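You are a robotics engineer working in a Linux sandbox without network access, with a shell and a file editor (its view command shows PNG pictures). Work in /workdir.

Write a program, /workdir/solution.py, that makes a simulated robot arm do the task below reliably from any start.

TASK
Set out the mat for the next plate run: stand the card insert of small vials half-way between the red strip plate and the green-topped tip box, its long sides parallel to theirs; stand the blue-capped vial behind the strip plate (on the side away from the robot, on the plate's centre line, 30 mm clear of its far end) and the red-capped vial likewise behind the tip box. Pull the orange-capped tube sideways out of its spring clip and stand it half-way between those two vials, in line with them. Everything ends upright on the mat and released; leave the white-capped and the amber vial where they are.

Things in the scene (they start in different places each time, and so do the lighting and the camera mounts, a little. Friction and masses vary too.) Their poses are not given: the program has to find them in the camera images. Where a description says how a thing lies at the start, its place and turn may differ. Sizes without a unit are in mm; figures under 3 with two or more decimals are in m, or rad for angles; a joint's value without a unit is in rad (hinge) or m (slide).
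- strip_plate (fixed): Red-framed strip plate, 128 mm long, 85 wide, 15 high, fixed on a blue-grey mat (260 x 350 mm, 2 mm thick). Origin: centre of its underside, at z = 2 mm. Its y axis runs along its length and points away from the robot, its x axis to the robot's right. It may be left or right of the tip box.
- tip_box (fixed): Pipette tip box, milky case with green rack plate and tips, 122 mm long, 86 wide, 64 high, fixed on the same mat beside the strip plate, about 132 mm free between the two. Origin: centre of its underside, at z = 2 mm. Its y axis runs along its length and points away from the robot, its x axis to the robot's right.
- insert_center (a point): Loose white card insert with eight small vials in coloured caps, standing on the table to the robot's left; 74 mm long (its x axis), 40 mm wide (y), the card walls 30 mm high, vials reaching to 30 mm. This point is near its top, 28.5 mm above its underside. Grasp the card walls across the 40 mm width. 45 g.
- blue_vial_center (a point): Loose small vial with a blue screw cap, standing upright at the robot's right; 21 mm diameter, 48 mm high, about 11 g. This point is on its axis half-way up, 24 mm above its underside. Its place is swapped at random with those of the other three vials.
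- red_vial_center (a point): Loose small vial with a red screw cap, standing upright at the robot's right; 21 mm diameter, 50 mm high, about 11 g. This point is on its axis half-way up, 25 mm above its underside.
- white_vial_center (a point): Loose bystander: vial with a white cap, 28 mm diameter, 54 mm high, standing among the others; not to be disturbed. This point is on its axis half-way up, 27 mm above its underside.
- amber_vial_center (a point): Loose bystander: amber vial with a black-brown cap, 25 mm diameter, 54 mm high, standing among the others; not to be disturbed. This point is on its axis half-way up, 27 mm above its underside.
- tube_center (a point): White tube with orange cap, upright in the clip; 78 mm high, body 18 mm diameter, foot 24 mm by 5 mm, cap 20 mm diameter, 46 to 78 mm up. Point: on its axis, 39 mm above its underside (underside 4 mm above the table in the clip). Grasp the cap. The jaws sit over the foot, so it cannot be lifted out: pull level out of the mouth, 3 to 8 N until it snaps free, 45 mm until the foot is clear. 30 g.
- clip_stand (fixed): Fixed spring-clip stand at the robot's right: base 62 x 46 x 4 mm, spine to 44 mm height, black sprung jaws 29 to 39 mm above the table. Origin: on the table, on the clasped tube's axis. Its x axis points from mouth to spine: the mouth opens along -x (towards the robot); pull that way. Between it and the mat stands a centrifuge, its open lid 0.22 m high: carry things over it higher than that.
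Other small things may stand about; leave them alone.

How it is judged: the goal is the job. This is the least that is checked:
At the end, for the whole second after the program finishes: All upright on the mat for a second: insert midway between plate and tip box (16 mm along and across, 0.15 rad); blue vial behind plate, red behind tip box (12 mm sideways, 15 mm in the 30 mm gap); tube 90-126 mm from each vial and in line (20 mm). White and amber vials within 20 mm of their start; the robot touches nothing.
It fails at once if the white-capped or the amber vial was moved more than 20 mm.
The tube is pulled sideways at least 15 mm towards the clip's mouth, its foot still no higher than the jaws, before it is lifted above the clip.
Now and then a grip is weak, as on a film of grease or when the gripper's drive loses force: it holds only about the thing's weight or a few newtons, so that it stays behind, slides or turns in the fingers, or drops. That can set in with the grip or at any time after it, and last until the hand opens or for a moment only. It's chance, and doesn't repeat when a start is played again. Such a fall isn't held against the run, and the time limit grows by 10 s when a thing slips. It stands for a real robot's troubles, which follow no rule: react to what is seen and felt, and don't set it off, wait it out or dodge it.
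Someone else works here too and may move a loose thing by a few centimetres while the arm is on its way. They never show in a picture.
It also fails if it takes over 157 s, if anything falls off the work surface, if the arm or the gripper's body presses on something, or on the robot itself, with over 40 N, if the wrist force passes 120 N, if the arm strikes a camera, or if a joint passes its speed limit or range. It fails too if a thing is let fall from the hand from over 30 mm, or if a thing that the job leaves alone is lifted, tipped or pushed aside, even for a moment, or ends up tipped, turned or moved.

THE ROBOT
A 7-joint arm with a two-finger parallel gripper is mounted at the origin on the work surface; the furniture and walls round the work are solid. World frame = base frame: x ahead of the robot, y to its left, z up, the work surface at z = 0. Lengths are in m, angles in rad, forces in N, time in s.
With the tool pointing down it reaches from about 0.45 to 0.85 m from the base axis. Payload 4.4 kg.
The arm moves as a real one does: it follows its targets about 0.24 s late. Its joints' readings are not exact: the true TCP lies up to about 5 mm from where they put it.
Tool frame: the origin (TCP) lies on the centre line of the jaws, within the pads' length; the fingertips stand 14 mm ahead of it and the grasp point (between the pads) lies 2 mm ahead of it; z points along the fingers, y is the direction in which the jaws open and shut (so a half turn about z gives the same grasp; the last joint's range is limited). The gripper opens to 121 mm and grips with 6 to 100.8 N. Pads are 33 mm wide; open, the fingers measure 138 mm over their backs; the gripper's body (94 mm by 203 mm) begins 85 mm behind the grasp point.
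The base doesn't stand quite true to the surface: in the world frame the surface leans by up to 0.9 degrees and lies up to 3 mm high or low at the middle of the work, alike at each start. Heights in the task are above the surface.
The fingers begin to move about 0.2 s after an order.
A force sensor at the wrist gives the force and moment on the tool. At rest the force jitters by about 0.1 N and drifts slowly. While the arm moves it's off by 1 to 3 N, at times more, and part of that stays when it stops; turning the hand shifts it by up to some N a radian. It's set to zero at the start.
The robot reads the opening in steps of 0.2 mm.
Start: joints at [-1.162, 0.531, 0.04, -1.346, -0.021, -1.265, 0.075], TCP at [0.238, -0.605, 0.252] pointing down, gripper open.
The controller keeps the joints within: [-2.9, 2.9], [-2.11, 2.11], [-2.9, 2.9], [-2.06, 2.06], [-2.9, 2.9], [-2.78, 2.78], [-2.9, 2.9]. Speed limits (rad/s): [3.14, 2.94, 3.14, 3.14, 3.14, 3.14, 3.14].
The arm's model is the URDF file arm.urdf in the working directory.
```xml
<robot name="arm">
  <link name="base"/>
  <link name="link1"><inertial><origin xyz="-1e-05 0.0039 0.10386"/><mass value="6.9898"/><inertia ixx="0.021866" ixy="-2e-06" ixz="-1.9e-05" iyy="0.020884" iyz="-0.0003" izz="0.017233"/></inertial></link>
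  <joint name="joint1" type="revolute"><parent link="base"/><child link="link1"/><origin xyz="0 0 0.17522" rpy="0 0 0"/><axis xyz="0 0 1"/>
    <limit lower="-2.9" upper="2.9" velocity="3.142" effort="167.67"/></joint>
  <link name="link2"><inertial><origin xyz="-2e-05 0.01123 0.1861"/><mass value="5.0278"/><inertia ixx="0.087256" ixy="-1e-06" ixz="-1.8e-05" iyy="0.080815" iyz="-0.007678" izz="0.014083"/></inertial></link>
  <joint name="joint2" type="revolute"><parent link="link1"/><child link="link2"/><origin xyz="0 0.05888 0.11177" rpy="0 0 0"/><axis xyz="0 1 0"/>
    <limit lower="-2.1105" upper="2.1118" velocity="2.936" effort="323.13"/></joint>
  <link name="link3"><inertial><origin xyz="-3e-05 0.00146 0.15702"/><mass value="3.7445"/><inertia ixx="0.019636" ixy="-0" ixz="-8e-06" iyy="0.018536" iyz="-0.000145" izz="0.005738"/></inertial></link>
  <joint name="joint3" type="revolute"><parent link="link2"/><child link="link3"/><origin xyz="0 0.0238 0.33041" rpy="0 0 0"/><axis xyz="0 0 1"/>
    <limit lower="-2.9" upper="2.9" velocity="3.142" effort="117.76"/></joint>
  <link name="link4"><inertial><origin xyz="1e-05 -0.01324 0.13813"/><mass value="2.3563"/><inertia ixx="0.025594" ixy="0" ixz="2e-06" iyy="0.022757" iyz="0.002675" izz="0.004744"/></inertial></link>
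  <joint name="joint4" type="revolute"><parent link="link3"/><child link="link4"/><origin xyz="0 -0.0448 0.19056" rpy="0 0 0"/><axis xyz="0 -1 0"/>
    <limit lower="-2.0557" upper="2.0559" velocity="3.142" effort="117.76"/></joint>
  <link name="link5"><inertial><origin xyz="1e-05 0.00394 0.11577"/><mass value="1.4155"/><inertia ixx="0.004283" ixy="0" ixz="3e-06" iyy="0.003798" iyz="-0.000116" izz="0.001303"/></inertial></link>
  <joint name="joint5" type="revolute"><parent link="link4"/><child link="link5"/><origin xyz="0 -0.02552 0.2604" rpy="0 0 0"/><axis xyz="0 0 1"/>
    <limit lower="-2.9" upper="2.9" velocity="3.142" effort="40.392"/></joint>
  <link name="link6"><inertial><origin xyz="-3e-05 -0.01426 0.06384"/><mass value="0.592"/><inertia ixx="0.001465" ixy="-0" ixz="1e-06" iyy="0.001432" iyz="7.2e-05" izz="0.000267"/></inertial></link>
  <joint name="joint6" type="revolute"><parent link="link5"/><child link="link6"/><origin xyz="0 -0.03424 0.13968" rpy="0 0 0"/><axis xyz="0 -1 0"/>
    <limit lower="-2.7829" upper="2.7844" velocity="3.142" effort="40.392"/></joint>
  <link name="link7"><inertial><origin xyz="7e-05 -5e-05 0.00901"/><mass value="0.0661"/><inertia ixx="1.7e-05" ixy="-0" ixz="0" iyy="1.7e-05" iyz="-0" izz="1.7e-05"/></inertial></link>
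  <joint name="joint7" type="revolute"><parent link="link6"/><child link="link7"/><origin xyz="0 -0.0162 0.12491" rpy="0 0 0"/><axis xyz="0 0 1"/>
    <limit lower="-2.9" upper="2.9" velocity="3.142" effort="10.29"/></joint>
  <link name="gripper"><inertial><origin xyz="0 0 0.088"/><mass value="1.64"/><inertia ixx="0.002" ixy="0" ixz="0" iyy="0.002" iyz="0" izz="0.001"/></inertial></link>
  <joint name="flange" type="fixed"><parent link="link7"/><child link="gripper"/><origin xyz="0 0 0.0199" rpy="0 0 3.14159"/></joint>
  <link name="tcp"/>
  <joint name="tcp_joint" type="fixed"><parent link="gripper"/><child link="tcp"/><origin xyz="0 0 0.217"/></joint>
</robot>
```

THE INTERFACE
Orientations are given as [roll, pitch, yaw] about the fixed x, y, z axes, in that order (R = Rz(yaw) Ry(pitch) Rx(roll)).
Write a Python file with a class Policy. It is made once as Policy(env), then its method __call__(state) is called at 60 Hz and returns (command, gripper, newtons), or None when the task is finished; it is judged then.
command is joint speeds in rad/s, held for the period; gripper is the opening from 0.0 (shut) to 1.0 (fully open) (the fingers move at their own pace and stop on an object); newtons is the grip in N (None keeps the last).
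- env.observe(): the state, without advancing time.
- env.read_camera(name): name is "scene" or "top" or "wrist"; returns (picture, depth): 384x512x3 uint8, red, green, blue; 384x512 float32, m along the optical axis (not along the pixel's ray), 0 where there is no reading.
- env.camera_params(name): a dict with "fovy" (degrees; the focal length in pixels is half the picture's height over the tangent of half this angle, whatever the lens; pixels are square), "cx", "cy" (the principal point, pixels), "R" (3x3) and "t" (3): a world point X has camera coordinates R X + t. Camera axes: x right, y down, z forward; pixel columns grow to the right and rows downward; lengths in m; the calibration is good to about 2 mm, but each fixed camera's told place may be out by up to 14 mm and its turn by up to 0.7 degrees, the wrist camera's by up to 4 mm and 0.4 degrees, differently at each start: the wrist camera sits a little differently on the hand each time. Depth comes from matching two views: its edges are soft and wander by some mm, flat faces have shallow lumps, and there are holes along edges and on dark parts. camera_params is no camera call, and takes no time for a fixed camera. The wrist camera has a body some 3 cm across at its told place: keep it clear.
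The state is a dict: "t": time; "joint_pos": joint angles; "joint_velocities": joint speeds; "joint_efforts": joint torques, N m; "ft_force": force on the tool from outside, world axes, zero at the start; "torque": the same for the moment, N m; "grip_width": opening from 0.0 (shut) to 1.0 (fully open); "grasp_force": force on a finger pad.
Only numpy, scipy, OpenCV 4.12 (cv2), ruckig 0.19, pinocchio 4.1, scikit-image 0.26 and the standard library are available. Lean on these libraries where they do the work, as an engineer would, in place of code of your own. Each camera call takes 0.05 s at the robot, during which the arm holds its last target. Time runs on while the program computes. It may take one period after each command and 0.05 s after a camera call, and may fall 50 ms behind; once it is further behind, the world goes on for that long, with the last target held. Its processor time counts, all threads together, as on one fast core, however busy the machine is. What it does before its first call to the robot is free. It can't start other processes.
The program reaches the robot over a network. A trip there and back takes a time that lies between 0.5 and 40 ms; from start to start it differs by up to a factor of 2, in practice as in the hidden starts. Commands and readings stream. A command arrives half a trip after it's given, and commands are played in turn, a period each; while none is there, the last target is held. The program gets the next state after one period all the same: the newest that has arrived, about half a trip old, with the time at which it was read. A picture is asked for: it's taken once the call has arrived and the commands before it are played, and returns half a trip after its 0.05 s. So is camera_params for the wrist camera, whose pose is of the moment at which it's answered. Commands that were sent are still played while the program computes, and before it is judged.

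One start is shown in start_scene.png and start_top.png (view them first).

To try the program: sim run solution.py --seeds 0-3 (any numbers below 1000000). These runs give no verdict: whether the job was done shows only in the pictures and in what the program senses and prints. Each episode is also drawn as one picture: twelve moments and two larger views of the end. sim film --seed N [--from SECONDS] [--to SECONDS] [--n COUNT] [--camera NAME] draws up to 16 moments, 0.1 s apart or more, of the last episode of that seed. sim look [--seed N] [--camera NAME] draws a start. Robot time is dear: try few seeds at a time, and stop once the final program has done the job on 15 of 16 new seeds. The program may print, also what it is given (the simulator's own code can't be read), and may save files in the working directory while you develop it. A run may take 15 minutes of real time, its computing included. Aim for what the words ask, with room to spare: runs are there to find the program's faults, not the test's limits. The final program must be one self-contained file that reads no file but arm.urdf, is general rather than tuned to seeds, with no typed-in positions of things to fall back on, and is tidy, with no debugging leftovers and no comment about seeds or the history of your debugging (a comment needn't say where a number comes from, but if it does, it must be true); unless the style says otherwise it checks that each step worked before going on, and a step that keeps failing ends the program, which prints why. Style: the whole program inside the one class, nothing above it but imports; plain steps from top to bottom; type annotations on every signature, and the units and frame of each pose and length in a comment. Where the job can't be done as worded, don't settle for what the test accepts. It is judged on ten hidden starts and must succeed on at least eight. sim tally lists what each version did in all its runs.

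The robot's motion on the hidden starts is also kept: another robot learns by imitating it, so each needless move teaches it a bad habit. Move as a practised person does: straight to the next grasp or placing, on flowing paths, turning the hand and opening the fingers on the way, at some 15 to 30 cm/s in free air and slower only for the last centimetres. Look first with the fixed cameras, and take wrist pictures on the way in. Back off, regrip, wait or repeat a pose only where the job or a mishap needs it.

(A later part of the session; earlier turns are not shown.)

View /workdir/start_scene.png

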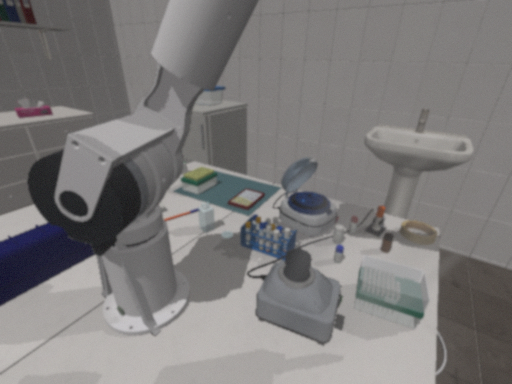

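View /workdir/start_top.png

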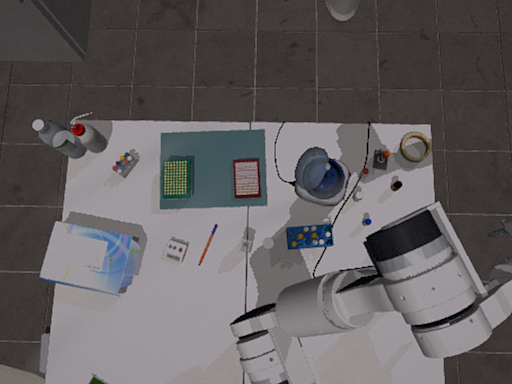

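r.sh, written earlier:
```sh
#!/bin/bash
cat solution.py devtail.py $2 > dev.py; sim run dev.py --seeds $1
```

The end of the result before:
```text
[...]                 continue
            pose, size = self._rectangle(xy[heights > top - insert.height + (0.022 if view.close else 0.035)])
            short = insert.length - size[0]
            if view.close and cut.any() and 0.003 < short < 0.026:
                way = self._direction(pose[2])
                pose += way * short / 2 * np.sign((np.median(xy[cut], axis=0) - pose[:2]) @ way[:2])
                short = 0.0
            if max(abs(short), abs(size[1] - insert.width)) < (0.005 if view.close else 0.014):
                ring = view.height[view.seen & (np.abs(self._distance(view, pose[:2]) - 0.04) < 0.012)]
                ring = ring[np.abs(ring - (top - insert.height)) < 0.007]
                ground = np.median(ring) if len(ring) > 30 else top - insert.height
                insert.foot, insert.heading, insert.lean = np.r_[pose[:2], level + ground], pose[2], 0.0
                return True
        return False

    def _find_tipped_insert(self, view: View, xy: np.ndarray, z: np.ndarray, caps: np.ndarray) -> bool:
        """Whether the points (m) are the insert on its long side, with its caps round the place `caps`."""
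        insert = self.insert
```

```bash
cd /workdir && sed -n 775,860p solution.py; sed -n 1100,1179p solution.py; awk 'length>120{print FILENAME": "FNR}' solution.py; cat devtail.py; cat rp.py; cat r.sh; cat ed.py; ls runs | wc -l; sim tally
```

```text
            tool = self._tool(joints)
            error = np.r_[pose[:3] - tool.translation, pin.log3(rotation @ tool.rotation.T)]
            jacobian = pin.computeFrameJacobian(self.model, self.data, joints, self.tcp, pin.LOCAL_WORLD_ALIGNED)
            jacobian = jacobian[:, free]
            joints[free] += np.linalg.solve(jacobian.T @ jacobian + 1e-5 * np.eye(6), jacobian.T @ error)
        return joints

    def _tool(self, joints: Sequence[float]) -> pin.SE3:
        pin.framesForwardKinematics(self.model, self.data, np.asarray(joints))
        return self.data.oMf[self.tcp].copy()

    def _note(self, state: dict[str, Any]) -> None:
        self.state, self.width = state, state["grip_width"] * self.FULL_OPENING
        self.history.append(np.r_[state["t"], state["joint_pos"], self.width])
        self.pushes.append(state["ft_force"][2])

    # ------------------------------------------------------------------ Pictures and the height map

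    def _look(self, camera: str) -> View:
        """Takes a picture, turns it into points and enters them in the height map."""
        picture, depth = self.env.read_camera(camera)
        self._note(self.env.observe())
        times, *readings = np.array(self.history).T
        *joints, width = [np.interp(self.state["t"] - self.EXPOSURE_LEAD, times, reading) for reading in readings]
        tool, close = self._tool(joints), camera == "wrist"
        eye = tool * self.mount if close else self._told_place(camera)
        if camera == "top":
            eye.translation = eye.translation + np.r_[self.top_shift, 0]

        depth = np.where(depth > 0, depth, cv2.medianBlur(depth, 5))
        steep = cv2.morphologyEx(depth, cv2.MORPH_GRADIENT, np.ones((3, 3))) > 0.012 + 0.01 * depth
        if not close:
            depth = self._sharpen(depth)
        matrix, rays = self._lens(camera, depth.shape)
        points = rays * depth[..., None]
        xyz = cv2.transform(points, eye.homogeneous[:3])
        local = cv2.transform(points, (tool.inverse() * eye).homogeneous[:3])

        x, y, z = cv2.split(local)
        x, y = np.abs(x), np.abs(y)
        robot = (x < 0.04) & (y < width / 2 + 0.025) & (z < 0.018)
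        if close:
            robot = (robot & (y > width / 2 - 0.002)) | ((x < 0.04) & (y < 0.11) & (z < -0.07))
        else:
            robot |= (xyz[..., 2] > 0.28) | ((x < 0.11) & (y < 0.13) & (z < -0.06))
        if self.hold:
            robot |= (x < 0.06) & (y < width / 2 + 0.01) & (z < np.linalg.norm(self.hold.foot) + 0.02)
        seen = (depth > 0) & ~self._grow(robot & (depth > 0), 3 if close else 4)

        table = self._fit_table(xyz[::5, ::5][seen[::5, ::5]])
        height = cv2.transform(xyz, np.array([[-table[0], -table[1], 1, -table[2]]]))
        view = self.View(close, cv2.cvtColor(picture, cv2.COLOR_RGB2HSV), depth, xyz, local, height, seen, steep, table,
                         matrix @ eye.inverse().homogeneous[:3])
        if close:
            self.table_z = float(table @ [*tool.translation[:2], 1])
        if camera != "scene":
            self._chart(view)
        return view

    def _told_place(self, camera: str) -> pin.SE3:
        return pin.SE3(np.array(self.cameras[camera]["R"]), np.array(self.cameras[camera]["t"])).inverse()

    def _lens(self, camera: str, shape: tuple[int, int]) -> tuple[np.ndarray, np.ndarray]:
        """The camera matrix, and each pixel's ray at a depth of 1 in the camera's frame."""
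        if camera not in self.lenses:
            told, (rows, columns) = self.cameras[camera], np.indices(shape)
            focal = shape[0] / 2 / np.tan(np.radians(told["fovy"]) / 2)
            matrix = np.array([[focal, 0, told["cx"]], [0, focal, told["cy"]], [0, 0, 1]])
            rays = np.dstack([columns, rows, np.ones(shape)]) @ np.linalg.inv(matrix).T
            self.lenses[camera] = matrix, rays.astype(np.float32)
        return self.lenses[camera]

    @staticmethod
    def _sharpen(depth: np.ndarray) -> np.ndarray:
        """Moves the pixels of a soft depth edge to its nearer or its farther side."""
        depth, window = cv2.medianBlur(depth, 3), np.ones((5, 5))
        near, far = cv2.erode(np.where(depth > 0, depth, np.inf), window), cv2.dilate(depth, window)
        return np.where((far - near > 0.025) & (depth > 0), np.where(2 * depth < near + far, near, far), depth)

    def _fit_table(self, points: np.ndarray) -> np.ndarray:
        """[a, b, c] of the plane z = a x + b y + c (m) through those of the points that lie on the table."""
        points = points[np.abs(points[:, 2]) < 0.04]
        if len(points) < 100:
            return np.array([0.0, 0.0, self.table_z])
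        terms, plane = np.c_[points[:, :2], np.ones(len(points))], np.array([0, 0, np.median(points[:, 2])])
        for tolerance in (0.012, 0.006, 0.004, 0.003):
        insert = self.insert
        pose, size = self._rectangle(xy)
        way = self._direction(pose[2] + np.pi / 2)[:2]
        offset = (caps - pose[:2]) @ way
        if np.abs(size - [insert.length, insert.height]).max() > (0.007 if view.close else 0.012) or abs(offset) < 0.01:
            return False
        way *= np.sign(offset)
        along = (xy - pose[:2]) @ way + size[1] / 2  # m from its underside
        wall = (along > 0.006) & (along < 0.024) & (np.abs((xy - pose[:2]) @ [-way[1], way[0]]) < 0.028)
        if wall.sum() < 20:
            return False
        slope, edge = np.polyfit(along[wall], z[wall], 1) if view.close else (0.0, np.median(z[wall]))
        insert.heading, insert.lean = np.arctan2(way[1], way[0]), np.pi / 2 - np.arctan(slope)
        normal = np.r_[-slope * way, 1] / np.hypot(slope, 1)
        insert.foot = np.r_[pose[:2] - way * size[1] / 2, edge] - insert.width / 2 * normal
        return True

    def _sight_clip(self, view: View) -> bool:
        """Centres the clip on the tube, and takes its heading from the edges of its base; False until that is known."""
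        foot = self.tube.foot
        self.clip = np.r_[foot[:2], 0.0 if self.clip is None else self.clip[2]]
        if not view.close:
            return True
        rise = cv2.blur(view.xyz[..., 2], (3, 3)) - foot[2]  # m above the top of the base
        base = rise > -0.002
        edge = base & self._grow(~base, 1) & ~self._grow(~view.seen | (rise > 0.004), 2)
        edge &= self._distance(view, foot[:2]) < 0.045
        if edge.sum() > 40:
            fits = [self._fit_rectangle(view.xyz[edge][:, :2], self.CLIP_SIZE, np.r_[foot[:2], heading], "cauchy")
                    for heading in (-0.3, 0.3)]
            pose, fit = max(fits, key=lambda result: result[1])
            if fit > 0.6:
                self.clip[2], self.clip_measured = pose[2], True
        return self.clip_measured

    def _coloured(self, view: View, colour: str) -> np.ndarray:
        low, high = self.HUES[colour]
        hue, saturation, value = cv2.split(view.hsv)
        hues = (hue >= low) & (hue <= high) if low < high else (hue >= low) | (hue <= high)
        return view.seen & hues & (saturation > 75) & (value > 35)

    @staticmethod
    def _distance(view: View, xy: np.ndarray) -> np.ndarray:
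        """Each pixel's level distance from a place, in m."""
        return cv2.magnitude(view.xyz[..., 0] - float(xy[0]), view.xyz[..., 1] - float(xy[1]))

    @staticmethod
    def _grow(mask: np.ndarray, pixels: int) -> np.ndarray:
        return cv2.dilate(mask.astype(np.uint8), np.ones((2 * pixels + 1,) * 2, np.uint8)) > 0

    @staticmethod
    def _blobs(mask: np.ndarray, least: int) -> list[Pixels]:
        """The connected patches of at least `least` pixels."""
        _, labels, stats, _ = cv2.connectedComponentsWithStats(mask.astype(np.uint8))
        blobs = []
        for label, (left, top, wide, high, area) in enumerate(stats):
            if label and area >= least:
                rows, columns = np.nonzero(labels[top:top + high, left:left + wide] == label)
                blobs.append((rows + top, columns + left))
        return blobs

    @staticmethod
    def _rectangle(xy: np.ndarray) -> tuple[np.ndarray, np.ndarray]:
        """[x, y, heading] and [length, width] of the smallest rectangle round the points, in m and rad."""
        centre, size, degrees = cv2.minAreaRect(np.ascontiguousarray(xy, np.float32))
        heading = np.radians(degrees) + (np.pi / 2 if size[0] < size[1] else 0)
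        return np.r_[centre, (heading + np.pi / 2) % np.pi - np.pi / 2], np.sort(size)[::-1]

    @staticmethod
    def _fit_rectangle(edge: np.ndarray, size: np.ndarray, guess: np.ndarray, loss: str) -> tuple[np.ndarray, float]:
        """[x, y, heading] (m, rad) of a rectangle of known size through edge points, and the share that lie on it."""
        edge = edge[::len(edge) // 400 + 1]

        def misfit(fit: np.ndarray) -> np.ndarray:  # fit[3] is how far the soft edges have swollen, in m
            outside = np.abs((edge - fit[:2]) @ pin.rpy.rpyToMatrix(0, 0, fit[2])[:2, :2]) - size / 2
            return np.r_[outside.max(axis=1) - fit[3], (fit[:3] - guess) * [0.1, 0.1, 0.02], 3 * fit[3]]

        result = least_squares(misfit, np.r_[guess, 0], loss=loss, f_scale=0.0015, x_scale=[1, 1, 20, 1], xtol=1e-4,
                               max_nfev=20)
        return result.x[:3], float(np.mean(np.abs(result.fun) < 0.002))
solution.py: 1004


import pickle, time, os
Base = Policy
class Policy(Base):
    DROP=None
    def __init__(s, env):
        super().__init__(env); s.log=[]; s.views=[]; s.dropped=0; s.dropt=-9
    def P(s,*a):
        with np.printoptions(precision=4,suppress=True,linewidth=200): print(f"{s.state['t']:.2f}",*a)
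    def __call__(s, st):
        t0=time.process_time()
        try: r=super().__call__(st)
        except Exception:
            import traceback; print(traceback.format_exc()); r=None
        s.log.append((st,s.pose.copy(),s.opening,time.process_time()-t0,getattr(s,'remaining',0),s.hold.thing.name if s.hold else None))
        if r is not None and s.DROP:
            if s.hold and not s.dropped and s.DROP(s): s.dropped=1; s.dropt=st['t']; s.P('FORCED DROP',s.hold.thing.name,s.pose)
            if st['t']-s.dropt<.15: r=(r[0],(s.hold.width+.003)/.121 if s.hold else r[1],r[2])
        if r is None:
            try:
                for t in s.things:
                    if t.foot is not None: d=s._destination(t); s.P('END',t.name,t.placed,(t.foot[:2]-d[:2])*1000,round(t.heading-d[2],3) if t is s.insert else '',t.tries)
            except Exception: pass
            s._look('top')
            k=f"{int(s.cameras['top']['t'][0]*1e5)%1000}"; pickle.dump((s.log,s.heights,s.mount.homogeneous,s.cameras,{t.name:t.backdrop for t in s.things}),open(f'runs/r{k}.pkl','wb')); print('saved',k)
            for f in os.listdir('runs'):
                if f.startswith(f'v{k}_'): os.remove('runs/'+f)
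            for j in range(0,len(s.views),40): pickle.dump(s.views[j:j+40],open(f'runs/v{k}_{j//40}.pkl','wb'))
            gf=[(round(l[0]['t'],2),round(l[0]['grasp_force'],1),round(l[0]['grip_width']*121,1)) for a,l in zip(s.log,s.log[1:]) if l[5] and a[5] and (abs(l[0]['grasp_force']-a[0]['grasp_force'])>3 or abs(l[0]['grip_width']-a[0]['grip_width'])>.003) and l[2]==0]
            print('grip events',gf[:3],'maxF',max((round(float(np.linalg.norm(l[0]['ft_force'])),1),round(l[0]['t'],1)) for l in s.log))
        return r
    def _look(s,c):
        env=s.env
        class E:
            def read_camera(e,n): e.r=env.read_camera(n); return e.r
            def observe(e): return env.observe()
        s.env=e=E()
        try: v=super()._look(c)
        finally: s.env=env
        s.views.append((s.state['t'],c,e.r,np.array(s.history),s.width,(s.hold.thing.name,s.hold.width,s.hold.foot.copy(),s.hold.up,s.hold.pitch,s.hold.standing,s.hold.stopover) if s.hold else None,s.top_shift.copy()))
        return v
    def _sight(s,v,th,*a,**k):
        old=th.foot; r=super()._sight(v,th,*a,**k)
        if VERB or (r and old is not None and np.linalg.norm(old-th.foot)>.02) or (th.backdrop is not None and not th.placed and (not r or th.lean or old is None)): s.P('sight',len(s.views)-1,s.views[-1][1],th.name,r,th.foot,f'hd {th.heading:.3f} lean {th.lean:.2f}',s.clip if th is s.tube else '')
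        return r
    def _sight_held(s,v):
        f=s.hold.foot.copy(); r=super()._sight_held(v)
        if not r or (f!=s.hold.foot).any(): s.P('held',r,f,s.hold.foot)
        return r
    def _give_up(s,why):
        s.P('give up at',s.pose,round(s.remaining,3)); return (yield from super()._give_up(why))
    def _set_off(s,goal,opening,*a,**k):
        super()._set_off(goal,opening,*a,**k)
        s.lid=max(getattr(s,'lid',0),0)
        if GO or s.dropped: s.P('go',goal,f'lid {s.heights[100:145,150:195].max():.3f} len {s.remaining:.2f} top {s.route[:,2].max():.3f} op {opening:.3f} room {s._room(goal[None],opening)[0]}')
VERB=0; GO=1
from u import *
import solution, time
from collections import deque
class Env:
    def read_camera(s,n): return s.r
    def observe(s): return s.st
def load(k):
    import glob
    log,H,mount,cams,back=pickle.load(open(f'runs/r{k}.pkl','rb')); views=sum([pickle.load(open(f,'rb')) for f in sorted(glob.glob(f'runs/v{k}_*'))],[])
    p=solution.Policy(Env()); p.cameras=cams; p.mount=pin.SE3(mount); p.back=back
    def view(i):
        t,c,r,hist,w,held,p.top_shift=views[i]; p.env.r=r; p.history=deque(hist[:-1],maxlen=30); p.env.st=dict(t=t,joint_pos=hist[-1,1:8],ft_force=np.zeros(3),grip_width=w/.121)
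        p.hold=p.Hold({x.name:x for x in p.things}[held[0]],*(held[1:]+(None,))[:6]) if held else None
        return p._look(c)
    return p,view,log,views,H
def show(v):
    h=hcol(v.height,-.01,.09); h[~v.seen]=0
    return [cv2.cvtColor(v.hsv,cv2.COLOR_HSV2BGR),h]
#!/bin/bash
cat solution.py devtail.py $2 > dev.py; sim run dev.py --seeds $1
def edit(pairs,f='solution.py'):
    s=open(f).read()
    for a,b in pairs:
        assert s.count(a)==1,(s.count(a),a)
        s=s.replace(a,b)
    open(f,'w').write(s)
24
versions 1-4: 10 runs
version 5, dev.py: 1 runs, on seeds 0; peak wrist force 32 N, highest fall 0 mm, largest shift of a thing to be left alone 0 mm
version 6, dev.py: 6 runs, on seeds 1-6; peak wrist force 27 N, highest fall 0 mm, largest shift of a thing to be left alone 0 mm
version 7, dev.py: 2 runs, on seeds 5-6; peak wrist force 0 N, highest fall 0 mm, largest shift of a thing to be left alone 0 mm
version 8, dev.py: 2 runs, on seeds 5-6; peak wrist force 38 N, highest fall 0 mm, largest shift of a thing to be left alone 0 mm
version 9, dev.py: 6 runs, on seeds 10-15; peak wrist force 17 N, highest fall 779 mm, largest shift of a thing to be left alone 0 mm
version 10, dev.py: 5 runs, on seeds 11-15; peak wrist force 62 N, highest fall 550 mm, largest shift of a thing to be left alone 0 mm
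version 11, dev.py: 6 runs, on seeds 20-25; peak wrist force 10 N, highest fall 562 mm, largest shift of a thing to be left alone 0 mm
version 12, dev.py: 4 runs, on seeds 20,24-26; peak wrist force 38 N, highest fall 82 mm, largest shift of a thing to be left alone 0 mm
version 13, dev.py: 3 runs, on seeds 0,3-4; peak wrist force 42 N, highest fall 68 mm, largest shift of a thing to be left alone 0 mm
version 14, dev.py: 2 runs, on seeds 1,4; peak wrist force 11 N, highest fall 56 mm, largest shift of a thing to be left alone 0 mm
version 15, dev.py: 2 runs, on seeds 1,4; peak wrist force 18 N, highest fall 46 mm, largest shift of a thing to be left alone 0 mm
version 16, dev.py: 8 runs, on seeds 30-37; peak wrist force 18 N, highest fall 0 mm, largest shift of a thing to be left alone 0 mm
The program as it stands hasn't run.
```

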